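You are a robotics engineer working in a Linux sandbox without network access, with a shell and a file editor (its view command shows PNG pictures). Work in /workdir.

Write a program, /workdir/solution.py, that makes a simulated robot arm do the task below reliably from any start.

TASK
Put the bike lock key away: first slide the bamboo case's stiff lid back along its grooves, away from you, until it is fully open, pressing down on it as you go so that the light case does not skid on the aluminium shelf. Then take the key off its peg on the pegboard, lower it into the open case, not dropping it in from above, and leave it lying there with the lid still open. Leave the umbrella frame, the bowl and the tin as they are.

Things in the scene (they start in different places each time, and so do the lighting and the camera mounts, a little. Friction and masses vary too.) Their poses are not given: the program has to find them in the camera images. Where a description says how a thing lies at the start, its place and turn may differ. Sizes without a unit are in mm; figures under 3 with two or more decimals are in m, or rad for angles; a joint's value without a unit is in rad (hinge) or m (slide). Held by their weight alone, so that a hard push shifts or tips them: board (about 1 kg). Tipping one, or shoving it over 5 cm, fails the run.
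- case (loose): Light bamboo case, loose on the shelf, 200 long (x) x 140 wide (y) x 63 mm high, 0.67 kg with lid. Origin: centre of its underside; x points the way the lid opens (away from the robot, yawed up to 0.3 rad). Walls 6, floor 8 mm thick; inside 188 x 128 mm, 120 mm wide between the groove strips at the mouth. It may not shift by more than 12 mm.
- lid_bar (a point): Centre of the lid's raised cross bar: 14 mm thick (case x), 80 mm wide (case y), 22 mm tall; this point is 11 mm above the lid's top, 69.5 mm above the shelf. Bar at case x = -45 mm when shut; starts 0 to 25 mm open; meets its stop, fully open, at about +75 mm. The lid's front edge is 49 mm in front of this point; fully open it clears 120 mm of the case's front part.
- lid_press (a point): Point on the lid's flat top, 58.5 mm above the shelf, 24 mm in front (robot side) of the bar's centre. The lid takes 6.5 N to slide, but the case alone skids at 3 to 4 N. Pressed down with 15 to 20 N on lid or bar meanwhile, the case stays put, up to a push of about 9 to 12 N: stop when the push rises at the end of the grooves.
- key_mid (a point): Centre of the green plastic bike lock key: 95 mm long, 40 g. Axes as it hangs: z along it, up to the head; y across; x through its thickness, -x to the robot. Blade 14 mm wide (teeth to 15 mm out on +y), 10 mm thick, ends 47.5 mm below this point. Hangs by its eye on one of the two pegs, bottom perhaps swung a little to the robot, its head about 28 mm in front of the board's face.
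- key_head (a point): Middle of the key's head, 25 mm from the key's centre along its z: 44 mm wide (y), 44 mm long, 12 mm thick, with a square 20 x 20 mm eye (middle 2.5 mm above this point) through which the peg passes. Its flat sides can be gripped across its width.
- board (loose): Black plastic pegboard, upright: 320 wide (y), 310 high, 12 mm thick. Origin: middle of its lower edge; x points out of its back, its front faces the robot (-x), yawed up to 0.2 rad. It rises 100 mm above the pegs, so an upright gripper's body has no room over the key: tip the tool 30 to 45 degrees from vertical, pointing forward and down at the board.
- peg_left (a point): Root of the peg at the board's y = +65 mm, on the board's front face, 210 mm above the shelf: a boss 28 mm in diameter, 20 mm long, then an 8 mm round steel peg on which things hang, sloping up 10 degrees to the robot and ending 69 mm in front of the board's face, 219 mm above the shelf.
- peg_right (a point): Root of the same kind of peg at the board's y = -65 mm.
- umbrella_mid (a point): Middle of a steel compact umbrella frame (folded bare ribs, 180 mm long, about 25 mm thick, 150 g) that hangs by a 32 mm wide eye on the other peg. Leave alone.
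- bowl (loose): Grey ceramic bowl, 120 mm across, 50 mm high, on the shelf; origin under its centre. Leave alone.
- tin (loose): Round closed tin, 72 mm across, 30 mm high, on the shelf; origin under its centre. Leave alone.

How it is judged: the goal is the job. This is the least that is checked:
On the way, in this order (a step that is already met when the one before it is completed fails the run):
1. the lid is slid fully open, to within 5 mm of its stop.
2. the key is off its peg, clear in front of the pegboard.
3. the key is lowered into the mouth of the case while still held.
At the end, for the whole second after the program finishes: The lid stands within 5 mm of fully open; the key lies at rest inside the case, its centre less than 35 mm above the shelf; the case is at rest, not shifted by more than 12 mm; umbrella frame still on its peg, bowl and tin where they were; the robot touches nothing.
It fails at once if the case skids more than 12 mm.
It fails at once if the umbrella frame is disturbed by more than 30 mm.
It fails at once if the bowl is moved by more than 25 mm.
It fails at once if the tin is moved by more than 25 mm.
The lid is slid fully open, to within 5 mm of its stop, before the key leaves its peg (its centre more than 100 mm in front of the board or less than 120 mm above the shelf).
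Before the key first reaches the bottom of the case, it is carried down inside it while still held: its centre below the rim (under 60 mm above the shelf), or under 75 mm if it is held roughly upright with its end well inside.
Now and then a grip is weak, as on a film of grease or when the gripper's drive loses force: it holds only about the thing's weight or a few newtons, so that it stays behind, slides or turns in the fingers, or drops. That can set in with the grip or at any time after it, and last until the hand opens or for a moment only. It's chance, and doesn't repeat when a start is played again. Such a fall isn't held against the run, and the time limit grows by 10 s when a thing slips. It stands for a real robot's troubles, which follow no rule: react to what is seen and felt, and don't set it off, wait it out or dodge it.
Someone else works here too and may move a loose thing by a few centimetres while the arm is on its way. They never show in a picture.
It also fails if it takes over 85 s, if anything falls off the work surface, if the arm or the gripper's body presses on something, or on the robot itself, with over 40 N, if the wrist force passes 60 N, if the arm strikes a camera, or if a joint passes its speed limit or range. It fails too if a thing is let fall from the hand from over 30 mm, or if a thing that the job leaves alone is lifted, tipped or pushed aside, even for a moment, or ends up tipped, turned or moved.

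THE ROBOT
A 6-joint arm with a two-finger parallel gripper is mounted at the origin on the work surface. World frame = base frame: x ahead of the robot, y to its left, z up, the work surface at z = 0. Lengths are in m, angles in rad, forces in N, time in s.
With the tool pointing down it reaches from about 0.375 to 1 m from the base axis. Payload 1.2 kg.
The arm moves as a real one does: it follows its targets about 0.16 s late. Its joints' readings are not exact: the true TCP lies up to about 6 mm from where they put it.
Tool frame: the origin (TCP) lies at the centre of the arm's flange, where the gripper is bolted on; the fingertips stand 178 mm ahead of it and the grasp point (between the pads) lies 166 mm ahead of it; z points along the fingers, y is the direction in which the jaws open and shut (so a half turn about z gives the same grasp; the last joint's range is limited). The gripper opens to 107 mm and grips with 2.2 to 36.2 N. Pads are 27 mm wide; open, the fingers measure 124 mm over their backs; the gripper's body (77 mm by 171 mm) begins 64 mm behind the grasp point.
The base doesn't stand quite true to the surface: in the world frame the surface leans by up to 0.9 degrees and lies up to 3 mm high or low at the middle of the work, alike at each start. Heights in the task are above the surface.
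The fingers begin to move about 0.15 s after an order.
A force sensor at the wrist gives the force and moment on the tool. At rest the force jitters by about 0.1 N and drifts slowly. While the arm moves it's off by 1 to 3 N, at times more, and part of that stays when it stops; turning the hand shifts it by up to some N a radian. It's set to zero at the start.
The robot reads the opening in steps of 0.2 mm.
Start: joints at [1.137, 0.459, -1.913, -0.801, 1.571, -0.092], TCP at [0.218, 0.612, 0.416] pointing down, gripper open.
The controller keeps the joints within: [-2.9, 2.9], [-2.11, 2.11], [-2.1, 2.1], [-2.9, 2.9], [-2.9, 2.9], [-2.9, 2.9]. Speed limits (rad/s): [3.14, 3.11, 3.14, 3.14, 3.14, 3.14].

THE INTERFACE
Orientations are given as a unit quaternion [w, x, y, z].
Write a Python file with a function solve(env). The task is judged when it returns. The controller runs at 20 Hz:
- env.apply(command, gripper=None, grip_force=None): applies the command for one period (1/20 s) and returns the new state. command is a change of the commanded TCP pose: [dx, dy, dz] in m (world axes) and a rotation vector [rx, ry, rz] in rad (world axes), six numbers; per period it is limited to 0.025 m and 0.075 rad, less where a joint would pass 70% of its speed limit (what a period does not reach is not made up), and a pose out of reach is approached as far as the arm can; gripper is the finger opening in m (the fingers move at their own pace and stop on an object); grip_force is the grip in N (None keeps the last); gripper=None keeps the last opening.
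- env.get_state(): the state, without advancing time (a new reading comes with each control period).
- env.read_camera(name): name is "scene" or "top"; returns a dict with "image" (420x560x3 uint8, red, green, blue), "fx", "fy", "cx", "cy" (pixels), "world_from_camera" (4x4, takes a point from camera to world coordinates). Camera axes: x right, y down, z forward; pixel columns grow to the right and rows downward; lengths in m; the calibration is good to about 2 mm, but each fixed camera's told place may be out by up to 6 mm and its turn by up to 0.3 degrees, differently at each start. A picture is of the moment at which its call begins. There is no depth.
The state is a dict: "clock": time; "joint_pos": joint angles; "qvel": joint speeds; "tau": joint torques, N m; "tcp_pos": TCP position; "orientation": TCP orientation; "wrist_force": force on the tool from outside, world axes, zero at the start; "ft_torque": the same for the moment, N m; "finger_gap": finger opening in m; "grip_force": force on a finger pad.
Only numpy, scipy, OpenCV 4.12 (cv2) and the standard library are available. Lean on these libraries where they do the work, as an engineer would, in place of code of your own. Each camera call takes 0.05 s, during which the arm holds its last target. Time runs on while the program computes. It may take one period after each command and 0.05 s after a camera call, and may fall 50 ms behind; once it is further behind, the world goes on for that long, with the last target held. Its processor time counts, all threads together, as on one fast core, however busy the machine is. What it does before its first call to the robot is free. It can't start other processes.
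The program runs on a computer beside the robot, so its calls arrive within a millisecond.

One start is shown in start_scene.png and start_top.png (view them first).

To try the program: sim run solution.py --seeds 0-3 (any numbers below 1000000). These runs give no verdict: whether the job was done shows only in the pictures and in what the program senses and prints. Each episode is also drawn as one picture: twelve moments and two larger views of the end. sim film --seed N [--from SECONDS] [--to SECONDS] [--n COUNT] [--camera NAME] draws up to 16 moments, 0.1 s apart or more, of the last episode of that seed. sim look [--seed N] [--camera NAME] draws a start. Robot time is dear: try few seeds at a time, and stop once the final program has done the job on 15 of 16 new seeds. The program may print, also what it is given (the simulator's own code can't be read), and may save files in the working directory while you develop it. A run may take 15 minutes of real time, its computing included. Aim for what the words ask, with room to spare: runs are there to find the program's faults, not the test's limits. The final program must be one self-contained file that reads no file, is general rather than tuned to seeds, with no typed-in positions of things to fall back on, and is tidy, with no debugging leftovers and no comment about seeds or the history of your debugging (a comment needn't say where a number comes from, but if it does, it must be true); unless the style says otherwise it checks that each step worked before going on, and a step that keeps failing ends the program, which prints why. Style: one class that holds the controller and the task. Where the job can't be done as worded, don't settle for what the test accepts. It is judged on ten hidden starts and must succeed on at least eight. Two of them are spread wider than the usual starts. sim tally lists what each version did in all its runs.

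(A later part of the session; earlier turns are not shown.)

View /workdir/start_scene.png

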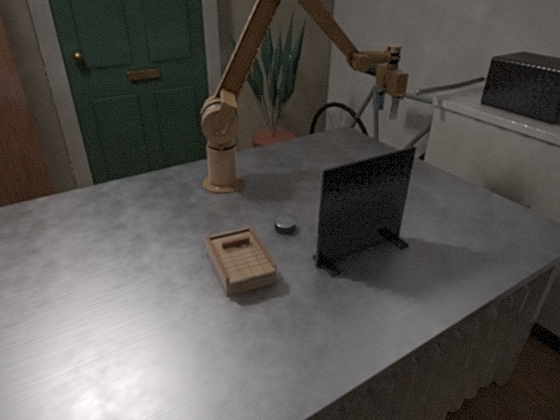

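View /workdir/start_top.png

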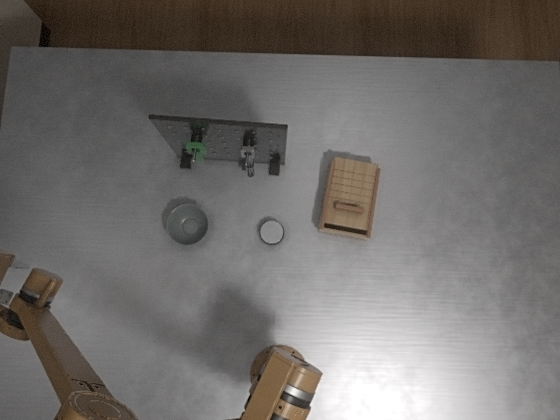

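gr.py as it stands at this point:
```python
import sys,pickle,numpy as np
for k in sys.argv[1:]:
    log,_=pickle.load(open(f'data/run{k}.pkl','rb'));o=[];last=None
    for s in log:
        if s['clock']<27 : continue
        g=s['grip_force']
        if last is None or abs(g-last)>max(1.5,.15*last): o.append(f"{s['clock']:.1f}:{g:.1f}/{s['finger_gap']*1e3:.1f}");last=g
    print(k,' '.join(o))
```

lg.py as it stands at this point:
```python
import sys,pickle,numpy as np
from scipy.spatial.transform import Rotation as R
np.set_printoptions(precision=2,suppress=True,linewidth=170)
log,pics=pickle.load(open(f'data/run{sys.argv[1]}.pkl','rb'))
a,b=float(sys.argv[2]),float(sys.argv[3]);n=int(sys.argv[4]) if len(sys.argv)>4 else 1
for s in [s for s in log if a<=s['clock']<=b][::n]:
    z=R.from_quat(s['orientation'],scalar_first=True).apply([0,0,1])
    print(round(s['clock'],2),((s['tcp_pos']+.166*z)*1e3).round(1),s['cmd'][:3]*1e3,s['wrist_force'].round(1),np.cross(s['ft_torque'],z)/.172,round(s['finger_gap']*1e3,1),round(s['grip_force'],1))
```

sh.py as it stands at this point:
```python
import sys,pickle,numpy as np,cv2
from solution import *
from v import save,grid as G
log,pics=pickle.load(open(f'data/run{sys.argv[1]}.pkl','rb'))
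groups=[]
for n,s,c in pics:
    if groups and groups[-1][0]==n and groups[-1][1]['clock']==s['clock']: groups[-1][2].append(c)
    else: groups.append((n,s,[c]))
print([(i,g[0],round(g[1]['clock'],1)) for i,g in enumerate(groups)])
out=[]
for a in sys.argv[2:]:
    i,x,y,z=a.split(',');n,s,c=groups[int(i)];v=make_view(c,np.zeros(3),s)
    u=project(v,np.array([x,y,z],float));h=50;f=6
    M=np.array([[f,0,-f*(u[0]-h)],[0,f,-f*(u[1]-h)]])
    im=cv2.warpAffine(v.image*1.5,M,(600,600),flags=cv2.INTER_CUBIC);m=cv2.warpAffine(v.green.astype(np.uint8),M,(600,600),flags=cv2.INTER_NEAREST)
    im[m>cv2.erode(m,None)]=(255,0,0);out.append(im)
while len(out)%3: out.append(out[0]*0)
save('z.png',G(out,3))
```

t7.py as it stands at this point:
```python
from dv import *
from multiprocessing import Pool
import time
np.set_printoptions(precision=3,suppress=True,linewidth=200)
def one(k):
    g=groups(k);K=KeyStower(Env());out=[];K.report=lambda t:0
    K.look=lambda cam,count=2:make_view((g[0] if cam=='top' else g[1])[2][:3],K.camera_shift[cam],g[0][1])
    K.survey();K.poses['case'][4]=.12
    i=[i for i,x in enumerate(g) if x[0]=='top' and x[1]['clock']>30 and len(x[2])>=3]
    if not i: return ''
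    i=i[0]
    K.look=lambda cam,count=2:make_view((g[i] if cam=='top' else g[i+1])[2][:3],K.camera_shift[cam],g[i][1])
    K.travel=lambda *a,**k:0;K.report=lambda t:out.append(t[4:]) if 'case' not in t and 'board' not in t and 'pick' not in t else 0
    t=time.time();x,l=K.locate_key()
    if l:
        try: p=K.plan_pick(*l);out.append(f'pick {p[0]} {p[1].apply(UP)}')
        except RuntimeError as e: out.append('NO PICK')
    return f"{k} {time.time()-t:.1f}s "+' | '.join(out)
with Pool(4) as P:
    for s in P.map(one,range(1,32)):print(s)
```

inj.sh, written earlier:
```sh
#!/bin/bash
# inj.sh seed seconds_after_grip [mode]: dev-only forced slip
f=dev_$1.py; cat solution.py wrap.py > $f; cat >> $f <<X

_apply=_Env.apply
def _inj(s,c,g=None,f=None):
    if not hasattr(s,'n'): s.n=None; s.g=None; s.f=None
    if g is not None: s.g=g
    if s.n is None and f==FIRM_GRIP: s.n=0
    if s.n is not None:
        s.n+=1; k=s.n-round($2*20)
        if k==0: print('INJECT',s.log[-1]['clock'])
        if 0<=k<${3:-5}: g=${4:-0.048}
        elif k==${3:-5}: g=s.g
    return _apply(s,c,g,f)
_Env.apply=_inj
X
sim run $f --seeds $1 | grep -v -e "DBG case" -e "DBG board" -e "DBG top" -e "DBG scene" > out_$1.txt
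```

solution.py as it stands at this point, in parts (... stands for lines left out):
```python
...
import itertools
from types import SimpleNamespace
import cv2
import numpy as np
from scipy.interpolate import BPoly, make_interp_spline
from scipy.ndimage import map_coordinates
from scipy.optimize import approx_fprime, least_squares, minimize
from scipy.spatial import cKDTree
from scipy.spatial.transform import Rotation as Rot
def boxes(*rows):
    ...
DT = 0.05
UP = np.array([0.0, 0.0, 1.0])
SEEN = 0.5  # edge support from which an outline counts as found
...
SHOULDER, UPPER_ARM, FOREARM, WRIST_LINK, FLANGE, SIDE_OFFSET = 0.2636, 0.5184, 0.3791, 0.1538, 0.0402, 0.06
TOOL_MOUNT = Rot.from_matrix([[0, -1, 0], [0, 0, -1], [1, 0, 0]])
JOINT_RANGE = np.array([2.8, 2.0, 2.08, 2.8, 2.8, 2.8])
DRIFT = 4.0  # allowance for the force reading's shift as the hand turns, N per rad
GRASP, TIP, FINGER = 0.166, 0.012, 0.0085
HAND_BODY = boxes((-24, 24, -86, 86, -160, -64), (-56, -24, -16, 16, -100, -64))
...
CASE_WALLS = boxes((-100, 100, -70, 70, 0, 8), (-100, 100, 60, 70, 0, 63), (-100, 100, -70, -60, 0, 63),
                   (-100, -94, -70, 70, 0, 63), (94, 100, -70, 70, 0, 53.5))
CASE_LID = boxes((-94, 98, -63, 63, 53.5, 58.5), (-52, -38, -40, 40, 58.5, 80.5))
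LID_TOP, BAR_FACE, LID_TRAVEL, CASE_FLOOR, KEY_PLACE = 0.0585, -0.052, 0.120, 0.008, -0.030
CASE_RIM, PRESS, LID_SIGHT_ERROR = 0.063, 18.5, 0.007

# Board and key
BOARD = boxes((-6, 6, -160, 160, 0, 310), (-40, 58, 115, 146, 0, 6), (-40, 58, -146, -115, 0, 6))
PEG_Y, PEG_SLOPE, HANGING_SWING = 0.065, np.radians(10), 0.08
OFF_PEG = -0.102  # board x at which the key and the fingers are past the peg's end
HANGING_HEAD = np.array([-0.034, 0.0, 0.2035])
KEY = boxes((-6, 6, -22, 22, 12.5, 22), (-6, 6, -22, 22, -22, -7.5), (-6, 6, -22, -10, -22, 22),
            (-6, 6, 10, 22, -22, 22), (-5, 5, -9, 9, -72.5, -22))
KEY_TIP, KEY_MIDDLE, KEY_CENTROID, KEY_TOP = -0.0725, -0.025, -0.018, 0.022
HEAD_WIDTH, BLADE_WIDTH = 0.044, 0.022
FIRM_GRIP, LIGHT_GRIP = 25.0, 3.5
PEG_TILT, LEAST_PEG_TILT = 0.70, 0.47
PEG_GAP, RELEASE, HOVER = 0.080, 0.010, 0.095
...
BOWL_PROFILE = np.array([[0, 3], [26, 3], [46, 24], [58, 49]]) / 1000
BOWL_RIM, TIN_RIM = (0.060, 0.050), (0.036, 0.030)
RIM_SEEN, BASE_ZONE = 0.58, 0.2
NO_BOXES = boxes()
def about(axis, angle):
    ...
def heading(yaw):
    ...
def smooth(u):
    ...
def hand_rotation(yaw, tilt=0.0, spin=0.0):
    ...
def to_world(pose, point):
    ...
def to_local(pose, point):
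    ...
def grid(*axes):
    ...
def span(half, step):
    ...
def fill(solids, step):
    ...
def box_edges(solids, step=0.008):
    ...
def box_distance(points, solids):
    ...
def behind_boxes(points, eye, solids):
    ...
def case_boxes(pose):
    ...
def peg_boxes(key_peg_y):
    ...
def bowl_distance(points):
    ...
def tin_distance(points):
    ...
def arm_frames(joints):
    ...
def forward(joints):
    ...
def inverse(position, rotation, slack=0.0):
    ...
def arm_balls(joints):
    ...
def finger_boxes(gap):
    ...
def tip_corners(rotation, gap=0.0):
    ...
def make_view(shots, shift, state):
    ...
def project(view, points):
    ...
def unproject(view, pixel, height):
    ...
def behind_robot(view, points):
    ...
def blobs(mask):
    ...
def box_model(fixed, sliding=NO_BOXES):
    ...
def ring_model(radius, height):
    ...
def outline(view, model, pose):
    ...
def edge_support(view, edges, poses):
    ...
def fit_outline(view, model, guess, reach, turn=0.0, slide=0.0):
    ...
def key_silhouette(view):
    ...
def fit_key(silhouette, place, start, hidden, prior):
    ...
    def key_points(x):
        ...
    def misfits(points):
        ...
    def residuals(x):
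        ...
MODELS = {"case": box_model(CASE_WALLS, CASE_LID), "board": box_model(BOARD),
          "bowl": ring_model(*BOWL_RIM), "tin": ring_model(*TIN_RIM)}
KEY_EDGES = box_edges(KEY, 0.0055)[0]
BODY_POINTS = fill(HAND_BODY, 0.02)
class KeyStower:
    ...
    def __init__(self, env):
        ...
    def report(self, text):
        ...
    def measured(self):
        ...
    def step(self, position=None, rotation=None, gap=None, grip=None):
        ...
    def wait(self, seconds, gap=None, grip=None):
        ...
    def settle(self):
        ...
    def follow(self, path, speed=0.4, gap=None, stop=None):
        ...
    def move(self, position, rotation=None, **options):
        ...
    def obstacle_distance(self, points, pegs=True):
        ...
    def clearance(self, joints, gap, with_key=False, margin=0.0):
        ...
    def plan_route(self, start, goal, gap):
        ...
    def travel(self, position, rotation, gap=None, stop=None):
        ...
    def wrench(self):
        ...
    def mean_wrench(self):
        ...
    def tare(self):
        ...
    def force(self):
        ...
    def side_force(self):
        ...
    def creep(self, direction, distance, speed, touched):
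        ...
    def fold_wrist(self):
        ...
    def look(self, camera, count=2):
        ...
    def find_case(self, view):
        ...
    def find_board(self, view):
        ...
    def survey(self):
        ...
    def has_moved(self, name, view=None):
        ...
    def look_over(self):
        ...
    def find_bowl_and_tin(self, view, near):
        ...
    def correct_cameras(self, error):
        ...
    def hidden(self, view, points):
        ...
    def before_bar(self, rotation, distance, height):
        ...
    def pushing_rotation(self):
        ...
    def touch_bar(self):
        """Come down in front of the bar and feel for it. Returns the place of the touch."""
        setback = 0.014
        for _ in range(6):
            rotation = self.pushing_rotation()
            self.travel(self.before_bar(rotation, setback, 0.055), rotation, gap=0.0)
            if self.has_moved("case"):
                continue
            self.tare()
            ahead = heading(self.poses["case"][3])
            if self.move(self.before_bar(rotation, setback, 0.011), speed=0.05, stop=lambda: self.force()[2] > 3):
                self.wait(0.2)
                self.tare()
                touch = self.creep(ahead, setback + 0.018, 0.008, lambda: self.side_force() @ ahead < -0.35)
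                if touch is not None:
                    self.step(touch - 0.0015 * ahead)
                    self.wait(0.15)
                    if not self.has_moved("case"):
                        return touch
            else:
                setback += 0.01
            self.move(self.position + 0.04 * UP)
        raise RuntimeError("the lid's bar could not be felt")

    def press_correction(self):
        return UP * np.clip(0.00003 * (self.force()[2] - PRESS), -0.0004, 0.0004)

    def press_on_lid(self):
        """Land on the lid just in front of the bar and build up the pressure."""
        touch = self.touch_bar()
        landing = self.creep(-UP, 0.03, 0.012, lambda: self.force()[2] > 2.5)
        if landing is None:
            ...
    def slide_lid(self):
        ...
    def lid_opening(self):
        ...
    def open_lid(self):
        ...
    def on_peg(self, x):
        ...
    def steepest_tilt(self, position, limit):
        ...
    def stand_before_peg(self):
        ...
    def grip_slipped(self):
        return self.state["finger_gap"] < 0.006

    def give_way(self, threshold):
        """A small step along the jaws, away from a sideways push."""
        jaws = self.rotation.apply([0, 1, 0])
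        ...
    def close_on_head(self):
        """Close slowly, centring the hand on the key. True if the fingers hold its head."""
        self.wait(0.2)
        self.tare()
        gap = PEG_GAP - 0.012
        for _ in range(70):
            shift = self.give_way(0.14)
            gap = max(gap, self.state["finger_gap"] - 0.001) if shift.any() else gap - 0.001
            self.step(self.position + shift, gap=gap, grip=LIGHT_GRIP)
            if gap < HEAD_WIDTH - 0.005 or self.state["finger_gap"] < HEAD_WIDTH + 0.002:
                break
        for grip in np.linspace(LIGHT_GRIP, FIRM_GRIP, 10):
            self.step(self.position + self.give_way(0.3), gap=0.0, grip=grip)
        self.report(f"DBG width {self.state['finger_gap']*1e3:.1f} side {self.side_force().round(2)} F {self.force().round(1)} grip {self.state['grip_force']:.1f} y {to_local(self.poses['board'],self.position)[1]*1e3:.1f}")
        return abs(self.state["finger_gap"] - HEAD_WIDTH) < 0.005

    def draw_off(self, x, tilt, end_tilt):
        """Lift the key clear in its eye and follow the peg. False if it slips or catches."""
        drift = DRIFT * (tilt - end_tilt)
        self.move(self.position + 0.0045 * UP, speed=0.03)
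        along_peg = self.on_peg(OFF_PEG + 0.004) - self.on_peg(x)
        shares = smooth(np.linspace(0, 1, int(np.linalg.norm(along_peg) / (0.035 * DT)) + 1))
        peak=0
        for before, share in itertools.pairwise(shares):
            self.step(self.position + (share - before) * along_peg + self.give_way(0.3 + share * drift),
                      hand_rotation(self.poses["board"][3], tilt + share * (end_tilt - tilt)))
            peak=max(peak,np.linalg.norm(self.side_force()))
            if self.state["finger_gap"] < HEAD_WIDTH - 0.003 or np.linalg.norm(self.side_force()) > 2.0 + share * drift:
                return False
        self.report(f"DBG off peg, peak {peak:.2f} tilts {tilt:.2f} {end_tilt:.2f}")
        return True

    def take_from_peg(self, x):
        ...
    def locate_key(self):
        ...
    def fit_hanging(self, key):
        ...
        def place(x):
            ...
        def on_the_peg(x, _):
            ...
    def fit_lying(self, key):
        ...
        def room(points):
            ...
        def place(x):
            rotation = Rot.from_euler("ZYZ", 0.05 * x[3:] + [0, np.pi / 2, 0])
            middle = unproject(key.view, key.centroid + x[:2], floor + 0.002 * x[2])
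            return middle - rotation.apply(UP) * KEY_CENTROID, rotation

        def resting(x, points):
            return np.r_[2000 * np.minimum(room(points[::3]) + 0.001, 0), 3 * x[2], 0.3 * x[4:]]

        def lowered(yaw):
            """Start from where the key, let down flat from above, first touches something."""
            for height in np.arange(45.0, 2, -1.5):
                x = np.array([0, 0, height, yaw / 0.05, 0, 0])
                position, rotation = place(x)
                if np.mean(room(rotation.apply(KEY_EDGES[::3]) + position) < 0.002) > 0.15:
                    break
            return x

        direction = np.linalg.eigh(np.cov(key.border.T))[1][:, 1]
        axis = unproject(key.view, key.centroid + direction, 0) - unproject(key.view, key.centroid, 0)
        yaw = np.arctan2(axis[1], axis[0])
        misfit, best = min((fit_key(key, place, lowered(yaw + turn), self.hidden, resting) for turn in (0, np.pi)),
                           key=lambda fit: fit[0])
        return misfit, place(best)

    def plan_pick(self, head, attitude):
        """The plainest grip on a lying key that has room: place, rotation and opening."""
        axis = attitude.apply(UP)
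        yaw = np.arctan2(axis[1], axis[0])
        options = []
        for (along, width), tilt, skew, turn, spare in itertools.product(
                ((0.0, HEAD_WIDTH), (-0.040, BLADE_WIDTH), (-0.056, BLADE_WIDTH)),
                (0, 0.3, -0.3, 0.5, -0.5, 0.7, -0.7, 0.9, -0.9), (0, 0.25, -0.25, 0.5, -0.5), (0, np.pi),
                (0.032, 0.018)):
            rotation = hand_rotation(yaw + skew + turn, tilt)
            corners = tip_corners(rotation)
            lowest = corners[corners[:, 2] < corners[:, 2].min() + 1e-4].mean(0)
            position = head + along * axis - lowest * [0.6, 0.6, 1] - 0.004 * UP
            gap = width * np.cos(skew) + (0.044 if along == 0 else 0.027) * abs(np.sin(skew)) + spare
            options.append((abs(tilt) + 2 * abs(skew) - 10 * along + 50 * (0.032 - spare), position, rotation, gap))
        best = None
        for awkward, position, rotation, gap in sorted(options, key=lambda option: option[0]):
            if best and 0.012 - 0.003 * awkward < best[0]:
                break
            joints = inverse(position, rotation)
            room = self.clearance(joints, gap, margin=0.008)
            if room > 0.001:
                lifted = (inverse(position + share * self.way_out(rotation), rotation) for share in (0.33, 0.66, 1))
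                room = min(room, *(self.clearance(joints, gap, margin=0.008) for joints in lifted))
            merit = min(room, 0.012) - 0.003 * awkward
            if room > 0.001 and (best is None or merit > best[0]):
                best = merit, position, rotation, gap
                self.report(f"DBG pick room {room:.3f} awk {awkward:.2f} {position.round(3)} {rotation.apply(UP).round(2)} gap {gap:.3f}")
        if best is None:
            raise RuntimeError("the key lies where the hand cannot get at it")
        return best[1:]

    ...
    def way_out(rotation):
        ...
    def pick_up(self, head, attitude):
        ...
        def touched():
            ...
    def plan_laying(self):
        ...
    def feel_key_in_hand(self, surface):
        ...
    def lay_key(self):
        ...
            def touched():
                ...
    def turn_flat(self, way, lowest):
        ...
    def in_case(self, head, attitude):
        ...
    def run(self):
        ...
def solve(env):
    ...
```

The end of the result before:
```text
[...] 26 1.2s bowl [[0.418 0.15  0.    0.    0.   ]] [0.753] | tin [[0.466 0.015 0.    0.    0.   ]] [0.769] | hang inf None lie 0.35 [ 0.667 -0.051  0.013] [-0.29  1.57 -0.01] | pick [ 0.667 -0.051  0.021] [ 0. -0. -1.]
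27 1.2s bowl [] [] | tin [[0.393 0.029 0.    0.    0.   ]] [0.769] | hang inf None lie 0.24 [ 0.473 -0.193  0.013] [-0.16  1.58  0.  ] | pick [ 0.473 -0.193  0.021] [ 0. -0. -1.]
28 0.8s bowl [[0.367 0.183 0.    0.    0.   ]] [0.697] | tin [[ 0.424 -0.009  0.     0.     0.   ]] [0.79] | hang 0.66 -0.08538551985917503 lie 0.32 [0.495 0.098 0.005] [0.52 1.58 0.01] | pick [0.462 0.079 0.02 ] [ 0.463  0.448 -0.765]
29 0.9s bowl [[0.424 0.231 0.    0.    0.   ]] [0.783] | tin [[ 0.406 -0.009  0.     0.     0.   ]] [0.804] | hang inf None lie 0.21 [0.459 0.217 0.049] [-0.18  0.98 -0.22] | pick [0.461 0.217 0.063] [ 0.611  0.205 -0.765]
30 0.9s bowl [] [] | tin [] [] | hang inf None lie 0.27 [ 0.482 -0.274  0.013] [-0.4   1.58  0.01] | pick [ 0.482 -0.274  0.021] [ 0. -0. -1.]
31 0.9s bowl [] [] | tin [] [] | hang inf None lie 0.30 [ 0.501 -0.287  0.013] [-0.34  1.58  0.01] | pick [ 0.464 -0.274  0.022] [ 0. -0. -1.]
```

```bash
cd /workdir; python3 - <<'E'
exec(open('ed.py').read())
rep("            joints = inverse(position, rotation)\n            room = self.clearance(joints, gap, margin=0.008)\n            if room > 0.001:","            room = self.clearance(inverse(position + 0.005 * UP, rotation), gap, margin=0.008)\n            if room > 0.002:")
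rep("if room > 0.001 and","if room > 0.002 and")
done()
E
./inj.sh 12 2.6; ./inj.sh 1 2.8;  ./inj.sh 21 6.0; cat out_{12,1,21}.txt | grep -v -e lateral -e touch -e slid -e "pick room" | cut -c1-150
```

```text
seed 12: ran (40.18 s, 2.08 s of it while the program computed)
  peaks (forces smoothed over 0.04 s; joint_speed as a share of its limit): {'wrist_N': 23.08, 'joint_speed': 0.37}
  printed:
      5.0 s  case at [ 0.465 -0.226  0.    -0.195  0.011], board at [0.525 0.163 0.    0.153 0.   ]
     27.0 s  the lid is open to its stop
     31.7 s  DBG width 43.9 side [0.   0.12 0.02] F [-0.1 -0.1 -0. ] grip 2.3 y -65.8
     33.8 s  DBG off peg, peak 0.44 tilts 0.66 0.66
    INJECT 34.1667
     35.3 s  the key is not in the hand
     37.9 s  DBG bowl [[ 0.361  0.183 -0.002  0.     0.   ]] [0.68881827]
     37.9 s  DBG tin [[ 0.421 -0.006 -0.002  0.     0.   ]] [0.79220513]
     37.9 s  DBG hang inf None lie 0.27 [0.472 0.055 0.004] [-0.09  1.59 -0.01]
    Stopped: the key lies where the hand cannot get at it
    log 32
seed 12 drawn, picture: /workdir/pics/film_47_12.png
1 run
seed 1: ran (67.43 s, 3.33 s of it while the program computed)
  peaks (forces smoothed over 0.04 s; joint_speed as a share of its limit): {'wrist_N': 22.85, 'joint_speed': 0.37}
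  printed:
      5.0 s  case at [ 0.46  -0.257  0.     0.275  0.006], board at [0.554 0.183 0.    0.009 0.   ]
     25.5 s  the lid is open to its stop
     30.4 s  DBG width 43.9 side [-0.2  -0.04 -0.17] F [-0.2 -0.  -0.6] grip 25.0 y 63.4
     32.6 s  DBG off peg, peak 0.37 tilts 0.70 0.70
    INJECT 33.15
     34.3 s  the key is not in the hand
     36.2 s  DBG bowl [[ 0.426  0.226 -0.001  0.     0.   ]] [0.73193345]
     36.2 s  DBG tin [[ 0.411 -0.011 -0.001  0.     0.   ]] [0.81237629]
     36.2 s  DBG hang inf None lie 0.61 [0.448 0.221 0.039] [-0.09  2.12 -0.97]
     41.6 s  DBG landed None
     43.0 s  DBG picked gap 23.3
     44.1 s  the key is not in the hand
     46.0 s  DBG bowl [[ 0.43   0.225 -0.001  0.     0.   ]] [0.71857817]
     46.0 s  DBG tin [[ 0.409 -0.012 -0.001  0.     0.   ]] [0.80774364]
     46.0 s  DBG hang inf None lie 0.66 [0.449 0.22  0.037] [ 0.5   2.58 -0.91]
     51.3 s  DBG landed None
     52.7 s  DBG picked gap 23.3
     53.8 s  the key is not in the hand
     55.5 s  DBG bowl [[ 0.428  0.226 -0.001  0.     0.   ]] [0.74301628]
     55.5 s  DBG tin [[ 0.41  -0.011 -0.001  0.     0.   ]] [0.81673133]
     55.5 s  DBG hang inf None lie 0.62 [0.449 0.221 0.036] [-0.09  2.13 -0.96]
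     61.0 s  DBG landed None
     62.4 s  DBG picked gap 23.3
     63.5 s  the key is not in the hand
     65.4 s  DBG bowl [[ 0.426  0.226 -0.001  0.     0.   ]] [0.72882379]
     65.4 s  DBG tin [[ 0.411 -0.011 -0.001  0.     0.   ]] [0.80842872]
     65.4 s  DBG hang inf None lie 0.63 [0.448 0.221 0.038] [-0.1   2.13 -1.  ]
    Stopped: the key keeps getting away
    log 33
seed 1 drawn, picture: /workdir/pics/film_48_1.png
1 run
seed 21: ran (61.93 s, 2.77 s of it while the program computed)
  peaks (forces smoothed over 0.04 s; joint_speed as a share of its limit): {'wrist_N': 22.96, 'joint_speed': 0.37}
  printed:
      5.0 s  case at [ 0.498 -0.275  0.    -0.249  0.016], board at [0.666 0.247 0.    0.177 0.   ]
     24.6 s  the lid is open to its stop
     29.6 s  DBG width 43.9 side [0.45 0.04 0.38] F [ 0.3 -0.1  0.6] grip 25.0 y -66.6
     31.8 s  DBG off peg, peak 0.40 tilts 0.70 0.70
    INJECT 35.7667
     36.4 s  DBG contact early 9.9 final [ 23.5  -6.  -44.1] F [-0.5  0.   1. ] [ 0.02  0.02 -0.  ]
     37.1 s  the key is not in the hand
     40.7 s  DBG bowl [] []
     40.7 s  DBG tin [] []
     40.7 s  DBG hang inf None lie 0.24 [ 0.472 -0.275  0.011] [-0.39  1.58  0.01]
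     47.9 s  DBG landed [-0.1  0.  -1.1]
     49.0 s  DBG picked gap 44.1
     53.5 s  DBG contact early 2.8 final [-0.1  0.   0. ] F [ 0.7 -0.2 -0.4] [ 0.03  0.06 -0.  ]
     54.1 s  DBG flat [0. 0. 0.] F [-0.3 -0.  -0.1] gap 44.1
     59.6 s  DBG bowl [] []
     59.6 s  DBG tin [] []
     59.6 s  DBG hang inf None lie 0.20 [ 0.483 -0.273  0.011] [-0.29  1.57  0.  ]
     59.6 s  the key lies in the open case
    log 34
seed 21 drawn, picture: /workdir/pics/film_49_21.png
1 run
```

```bash
cd /workdir; python3 gr.py 32; python3 lg.py 32 31.0 32.4;  python3 sh.py 33 8,.46,.22,.02 10,.46,.22,.02 -2,.46,.22,.02
```

View /workdir/z.png

```text
32 27.0:0.0/80.0 31.4:10.7/44.1 31.4:13.1/44.1 31.5:15.4/43.9 31.5:17.8/43.9 31.6:6.4/43.9 31.6:2.5/43.9 32.0:25.0/43.9 34.4:0.0/46.4
31.02 [495.6  92.4 201.9] [0. 0. 0.] [ 0.9 -0.3 -0.1] [-2.06 -0.31 -1.61] 48.5 0.1
31.07 [495.6  92.4 201.9] [ 0.06 -0.4   0.  ] [ 1.  -0.6  0.1] [-2.   -0.28 -1.57] 47.6 0.1
31.12 [495.6  92.4 201.9] [0. 0. 0.] [ 0.8 -0.5  0.2] [-1.98 -0.35 -1.56] 46.6 0.1
31.17 [495.6  92.4 201.9] [ 0.06 -0.4   0.  ] [ 1.  -0.6  0.2] [-1.9  -0.34 -1.5 ] 45.5 0.1
31.22 [495.6  92.4 201.9] [0. 0. 0.] [ 0.7 -0.2  0.2] [-2.04 -0.16 -1.58] 46.8 0.0
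31.27 [495.6  92.3 201.9] [0. 0. 0.] [ 0.9 -0.2  0.2] [-2.09 -0.22 -1.62] 46.6 0.0
31.32 [495.6  92.2 201.9] [0. 0. 0.] [ 0.8 -0.2  0.4] [-2.05 -0.12 -1.58] 46.6 0.0
31.37 [495.7  92.  201.9] [0. 0. 0.] [ 0.8 -0.3  0.4] [-2.05 -0.06 -1.58] 44.1 10.7
31.42 [495.7  92.  201.9] [0. 0. 0.] [ 0.8 -0.2  0.5] [-2.03  0.08 -1.55] 44.1 13.1
31.47 [495.7  91.9 201.9] [0. 0. 0.] [ 0.7 -0.3  0.3] [-2.12  0.   -1.63] 43.9 15.4
31.52 [495.7  91.9 201.9] [0. 0. 0.] [ 0.8 -0.   0.3] [-2.09 -0.   -1.6 ] 43.9 17.8
31.57 [495.7  91.8 201.9] [0. 0. 0.] [ 0.5 -0.2  0.7] [-2.04 -0.03 -1.57] 43.9 6.4
31.62 [495.7  91.8 201.9] [0. 0. 0.] [ 0.7 -0.2  0.1] [-2.06 -0.07 -1.59] 43.9 2.5
31.67 [495.7  91.7 201.9] [0. 0. 0.] [ 0.6 -0.3  0.2] [-2.07 -0.05 -1.59] 43.9 2.3
31.72 [495.7  91.7 201.9] [0.   0.   0.33] [ 0.6 -0.3  0.1] [-2.1   0.13 -1.59] 43.9 2.2
31.77 [495.7  91.7 201.9] [0.   0.   0.83] [ 1.1 -0.1  0.3] [-1.96 -0.05 -1.51] 43.9 2.2
31.82 [495.6  91.7 202. ] [0.   0.   1.08] [ 1.  -0.4  0.2] [-2.12 -0.08 -1.63] 43.9 2.2
31.87 [495.5  91.6 202.1] [0.   0.   1.08] [ 0.8 -0.1  0.1] [-2.17 -0.11 -1.67] 43.9 2.2
31.92 [495.5  91.6 202.6] [0.   0.   0.83] [ 0.9 -1.2  0.3] [-2.25 -0.12 -1.73] 43.9 2.2
31.97 [495.5  91.6 203.5] [0.   0.   0.33] [ 0.8 -0.3  0.2] [-2.25 -0.15 -1.73] 43.9 2.2
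32.02 [495.6  91.6 204.5] [-0.14 -0.02  0.02] [ 0.5 -0.4 -0.1] [-2.31 -0.29 -1.8 ] 43.9 25.0
32.07 [495.6  91.6 205.3] [-0.4  -0.06  0.07] [ 0.6 -0.   0.6] [-2.28 -0.36 -1.79] 43.9 25.0
32.12 [495.6  91.6 205.8] [-0.65 -0.1   0.12] [0.9 0.1 0.3] [-2.4  -0.24 -1.87] 43.9 25.0
32.17 [495.6  91.6 206.3] [-0.88 -0.14  0.16] [ 1.1 -0.8  0.3] [-2.25 -0.17 -1.75] 43.9 25.0
32.22 [495.3  91.5 206.6] [-1.1  -0.17  0.2 ] [ 0.8 -0.4  0.2] [-2.23 -0.21 -1.74] 43.9 25.0
32.27 [494.5  91.4 206.7] [-1.3  -0.2   0.23] [ 0.8 -0.6  0.7] [-2.21 -0.26 -1.73] 43.9 25.0
32.32 [493.4  91.2 206.8] [-1.48 -0.23  0.26] [ 0.6 -0.7  0. ] [-2.26 -0.15 -1.74] 43.9 25.0
32.37 [492.2  91.1 207. ] [-1.66 -0.26  0.3 ] [ 0.5 -0.9 -0.4] [-2.27 -0.18 -1.76] 43.9 25.0
[(0, 'top', 5.0), (1, 'scene', 5.0), (2, 'scene', 9.6), (3, 'scene', 14.4), (4, 'scene', 22.5), (5, 'scene', 25.5), (6, 'top', 25.5), (7, 'scene', 25.5), (8, 'top', 36.2), (9, 'scene', 36.2), (10, 'top', 46.0), (11, 'scene', 46.0), (12, 'top', 55.5), (13, 'scene', 55.5), (14, 'top', 65.4), (15, 'scene', 65.4)]
```

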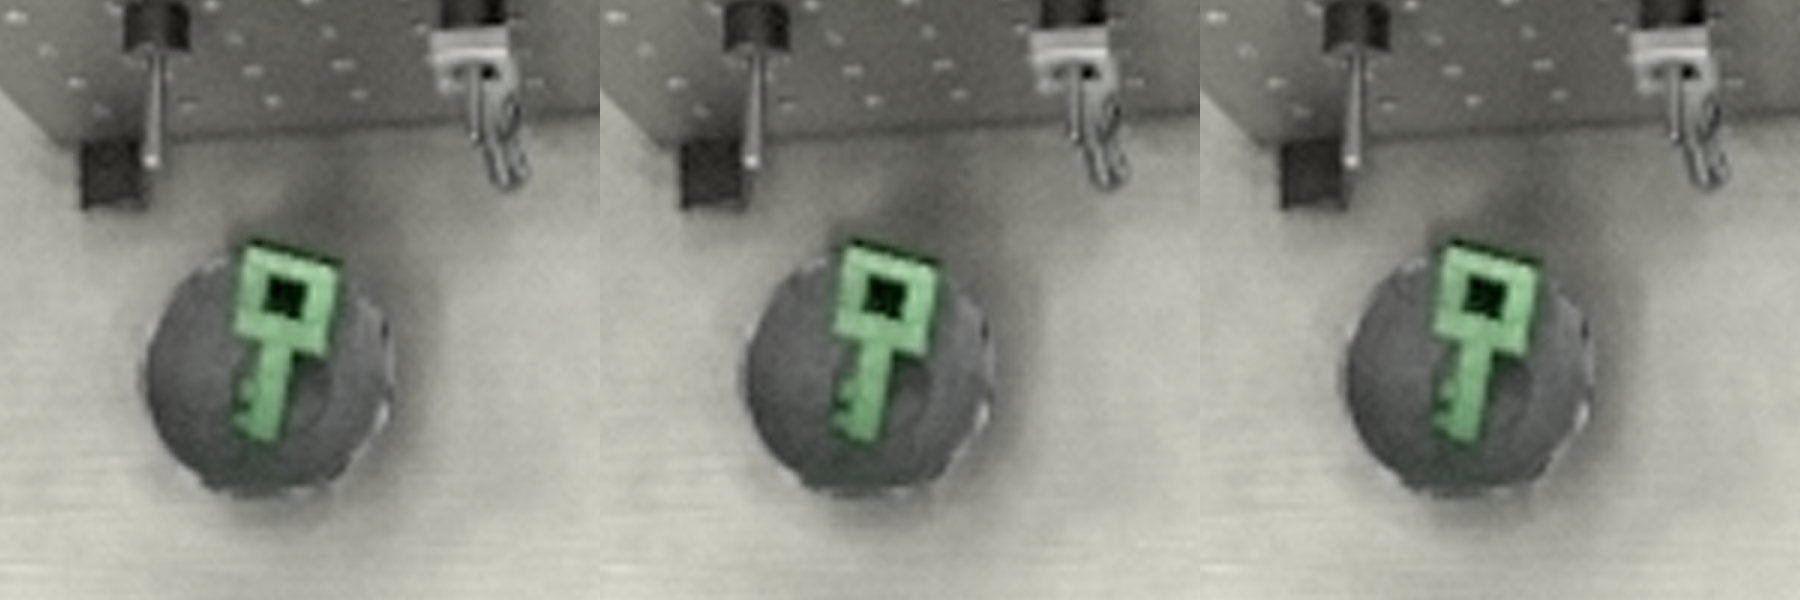

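```bash
cd /workdir; python3 - <<'E'
exec(open('ed.py').read())
between("        def lowered(yaw):","    def plan_pick",'''        def lowered(yaw, pitch):
            """Start from where the key, let down from above, first touches something."""
            for height in np.arange(45.0, 2, -1.5):
                x = np.array([0, 0, height, yaw / 0.05, pitch / 0.05, 0])
                position, rotation = place(x)
                if np.mean(room(rotation.apply(KEY_EDGES[::3]) + position) < 0.002) > 0.04:
                    break
            return x

        direction = np.linalg.eigh(np.cov(key.border.T))[1][:, 1]
        axis = unproject(key.view, key.centroid + direction, 0) - unproject(key.view, key.centroid, 0)
        yaw, fits = np.arctan2(axis[1], axis[0]), []
        for pitch in (0, -0.5, 0.5):
            fits += [fit_key(key, place, lowered(yaw + turn, pitch), self.hidden, resting) for turn in (0, np.pi)]
            misfit, best = min(fits, key=lambda fit: fit[0])
            if misfit < 0.35:
                break
        return misfit, place(best)

''')
rep("3 * x[2], 0.3 * x[4:]]","3 * x[2], 0.3 * x[4], x[5]]")
rep('''        return self.state["finger_gap"] < 0.006
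''','''        return self.state["finger_gap"] < 0.006

    def grip_is_weak(self):
        return self.state["grip_force"] < 0.3 * FIRM_GRIP
''')
between('''        self.wait(0.2)
        self.tare()
        gap = PEG_GAP - 0.012''',"    def draw_off",'''        self.wait(0.2)
        self.tare()
        gap = PEG_GAP - 0.012
        for _ in range(3):
            for _ in range(70):
                shift = self.give_way(0.14)
                gap = max(gap, self.state["finger_gap"] - 0.001) if shift.any() else gap - 0.001
                self.step(self.position + shift, gap=gap, grip=LIGHT_GRIP)
                if gap < HEAD_WIDTH - 0.005 or self.state["finger_gap"] < HEAD_WIDTH + 0.002:
                    break
            for grip in np.linspace(LIGHT_GRIP, FIRM_GRIP, 10):
                self.step(self.position + self.give_way(0.3), gap=0.0, grip=grip)
            self.report(f"DBG width {self.state['finger_gap']*1e3:.1f} side {self.side_force().round(2)} F {self.force().round(1)} grip {self.state['grip_force']:.1f} y {to_local(self.poses['board'],self.position)[1]*1e3:.1f}")
            if not self.grip_is_weak():
                return abs(self.state["finger_gap"] - HEAD_WIDTH) < 0.005
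            self.report("the grip is weak: gripping again")
            gap = HEAD_WIDTH + 0.014
            self.wait(0.5, gap=gap)
        return False

''')
rep('''            if self.state["finger_gap"] < HEAD_WIDTH - 0.003 or np.linalg.norm(self.side_force()) > 2.0 + share * drift:
''','''            safe_to_let_go = x + share * (OFF_PEG - x) > PEG_END + 0.012
            if (self.state["finger_gap"] < HEAD_WIDTH - 0.003 or (safe_to_let_go and self.grip_is_weak())
                    or np.linalg.norm(self.side_force()) > 2.0 + share * drift):
''')
rep("PEG_Y, PEG_SLOPE, HANGING_SWING = 0.065,","PEG_Y, PEG_END, PEG_SLOPE, HANGING_SWING = 0.065, -0.075,")
done()
E
sed -i 's/range(1,32)/[1,14,16,17,24,28,29,30,31,32,33]/' t7.py; python3 t7.py | cut -c1-20,90-; ./inj.sh 1 2.8; ./inj.sh 9 3.7; ./inj.sh 26 4.1; cat out_{1,9,26}.txt | grep -v -e lateral -e touch -e slid -e "pick room" -e bowl -e tin| cut -c1-150
```

```text
1 1.1s bowl [] [] | 6 [ 0.444 -0.133  0.013] [0.27 1.58 0.01] | pick [ 0.406 -0.144  0.021] [-0. -0. -1.]
14 0.9s bowl [[ 0.52   0.   ]] [0.751] | hang inf None lie 0.21 [ 0.563 -0.101  0.005] [-1.24  1.57 -0.  ] | pick [ 0.563 -0.101  0.013] [ 0. -0. -1.]
16 1.3s bowl [[0.364   0.   ]] [0.789] | hang 0.72 -0.08410170327892641 lie 0.32 [0.493 0.112 0.012] [0.18 1.94 0.02] | pick [0.457 0.106 0.04 ] [ 0.499  0.407 -0.765]
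17 1.3s bowl [[0.413   ]] [0.819] | hang 4.96 -0.09452484948861829 lie 0.30 [0.489 0.066 0.005] [-1.04  1.57  0.  ] | NO PICK
24 0.9s bowl [] [] |34 [ 0.427 -0.206  0.022] [-0.2   2.05  0.  ] | pick [ 0.392 -0.199  0.049] [ 0. -0. -1.]
28 0.8s bowl [[0.367   0.   ]] [0.79] | hang 0.66 -0.08538551985917503 lie 0.32 [0.495 0.098 0.005] [0.52 1.58 0.01] | pick [0.462 0.079 0.019] [ 0.463  0.448 -0.765]
29 0.9s bowl [[0.424   0.   ]] [0.804] | hang inf None lie 0.31 [0.461 0.216 0.05 ] [-0.04  1.71 -0.07] | pick [0.462 0.217 0.064] [ 0.578  0.285 -0.765]
30 0.9s bowl [] [] |69  0.02] | pick [ 0.445 -0.257  0.028] [ 0. -0. -1.]
31 0.8s bowl [] [] |58  0.01] | pick [ 0.464 -0.274  0.022] [ 0. -0. -1.]
32 0.8s bowl [[0.363   0.   ]] [0.792] | hang inf None lie 0.27 [0.474 0.056 0.005] [-0.09  1.59 -0.01] | NO PICK
33 1.0s bowl [[0.42    ]] [0.812] | hang inf None lie 0.39 [0.44  0.219 0.061] [-0.53  0.78 -0.77] | pick [0.44  0.219 0.075] [ 0.675 -0.397 -0.622]
seed 1: ran (58.28 s, 2.77 s of it while the program computed)
  peaks (forces smoothed over 0.04 s; joint_speed as a share of its limit): {'wrist_N': 22.88, 'joint_speed': 0.48}
  printed:
      5.0 s  case at [ 0.46  -0.257  0.     0.275  0.006], board at [0.554 0.183 0.    0.009 0.   ]
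     25.5 s  the lid is open to its stop
     30.5 s  DBG width 43.9 side [-0.21 -0.03 -0.18] F [-0.4  0.  -0.9] grip 13.0 y 63.4
     32.6 s  DBG off peg, peak 0.38 tilts 0.70 0.70
    INJECT 33.1917
     34.3 s  the key is not in the hand
     36.2 s  DBG hang inf None lie 0.40 [0.46  0.211 0.047] [-0.37  1.02 -0.35]
     42.2 s  DBG landed [-0.1 -0.1  0.1]
     43.3 s  DBG picked gap 12.4
     50.0 s  DBG contact early 0.2 final [-1.4 -0.4 -4.9] F [-0.6 -0.4  2. ] [ 0.29 -0.41  0.04]
     50.5 s  DBG flat [0.9 0.5 5.6] F [-1.7 -0.1 10. ] gap 13.9
     55.9 s  DBG hang inf None lie 0.24 [ 0.46  -0.262  0.012] [0.19 1.58 0.01]
     55.9 s  the key lies in the open case
    log 35
seed 1 drawn, picture: /workdir/pics/film_50_1.png
1 run
seed 9: ran (60.16 s, 2.66 s of it while the program computed)
  peaks (forces smoothed over 0.04 s; joint_speed as a share of its limit): {'wrist_N': 23.35, 'joint_speed': 0.43}
  printed:
      5.0 s  case at [ 0.487 -0.119  0.     0.163  0.019], board at [ 0.631  0.285  0.    -0.192  0.   ]
     22.9 s  the lid is open to its stop
     27.6 s  DBG width 43.9 side [ 0.01 -0.13  0.03] F [ 0.  -0.2 -0. ] grip 25.0 y -64.6
     29.7 s  DBG off peg, peak 0.39 tilts 0.70 0.70
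    INJECT 31.15
     32.3 s  DBG contact early 95.1 final [ 23.9   3.9 -44.1] F [ 0.2  0.  -0.2] [-0.02  0.06 -0.  ]
     32.7 s  the key is not in the hand
     35.4 s  DBG hang inf None lie 0.28 [ 0.47  -0.117  0.011] [0.29 1.58 0.01]
     44.0 s  DBG landed [ 0.  -0.1 -1.2]
     45.1 s  DBG picked gap 43.9
     52.7 s  DBG contact early 2.8 final [0.1 0.  0. ] F [-0.2 -0.2  0.6] [0.03 0.08 0.  ]
     53.3 s  DBG flat [0. 0. 0.] F [-0.1  0.2 -0.2] gap 44.1
     57.8 s  DBG hang inf None lie 0.25 [ 0.422 -0.129  0.012] [-3.01  1.55 -0.01]
     57.8 s  the key lies in the open case
    log 36
seed 9 drawn, picture: /workdir/pics/film_51_9.png
1 run
seed 26: ran (85.52 s, 3.92 s of it while the program computed)
  peaks (forces smoothed over 0.04 s; joint_speed as a share of its limit): {'wrist_N': 22.84, 'joint_speed': 0.37}
  printed:
      5.0 s  case at [ 0.506 -0.338  0.     0.126  0.017], board at [0.645 0.185 0.    0.014 0.   ]
     26.2 s  the lid is open to its stop
     30.8 s  DBG width 43.9 side [-0.    0.01  0.  ] F [-0.2 -0.5  0.1] grip 25.0 y -65.0
     33.0 s  DBG off peg, peak 0.41 tilts 0.70 0.70
    INJECT 34.8417
     35.9 s  DBG contact early 95.2 final [ 24.1   3.  -44.1] F [-0.  -0.  -0.3] [-0.06 -0.1   0.  ]
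     36.2 s  the key is not in the hand
     40.3 s  DBG hang inf None lie 0.38 [ 0.528 -0.339  0.016] [-0.07  2.16  0.11]
     48.1 s  DBG landed None
     49.5 s  DBG picked gap 23.3
     50.6 s  the key is not in the hand
     54.7 s  DBG hang inf None lie 0.40 [ 0.528 -0.339  0.016] [-0.07  2.2   0.08]
     62.4 s  DBG landed None
     63.8 s  DBG picked gap 23.3
     64.9 s  the key is not in the hand
     69.0 s  DBG hang inf None lie 0.37 [ 0.528 -0.339  0.016] [-0.07  2.17  0.11]
     76.8 s  DBG landed None
     78.2 s  DBG picked gap 23.3
     79.3 s  the key is not in the hand
     83.3 s  DBG hang inf None lie 0.38 [ 0.528 -0.339  0.016] [-0.07  2.17  0.11]
    log 37
seed 26 drawn, picture: /workdir/pics/film_52_26.png
1 run
```

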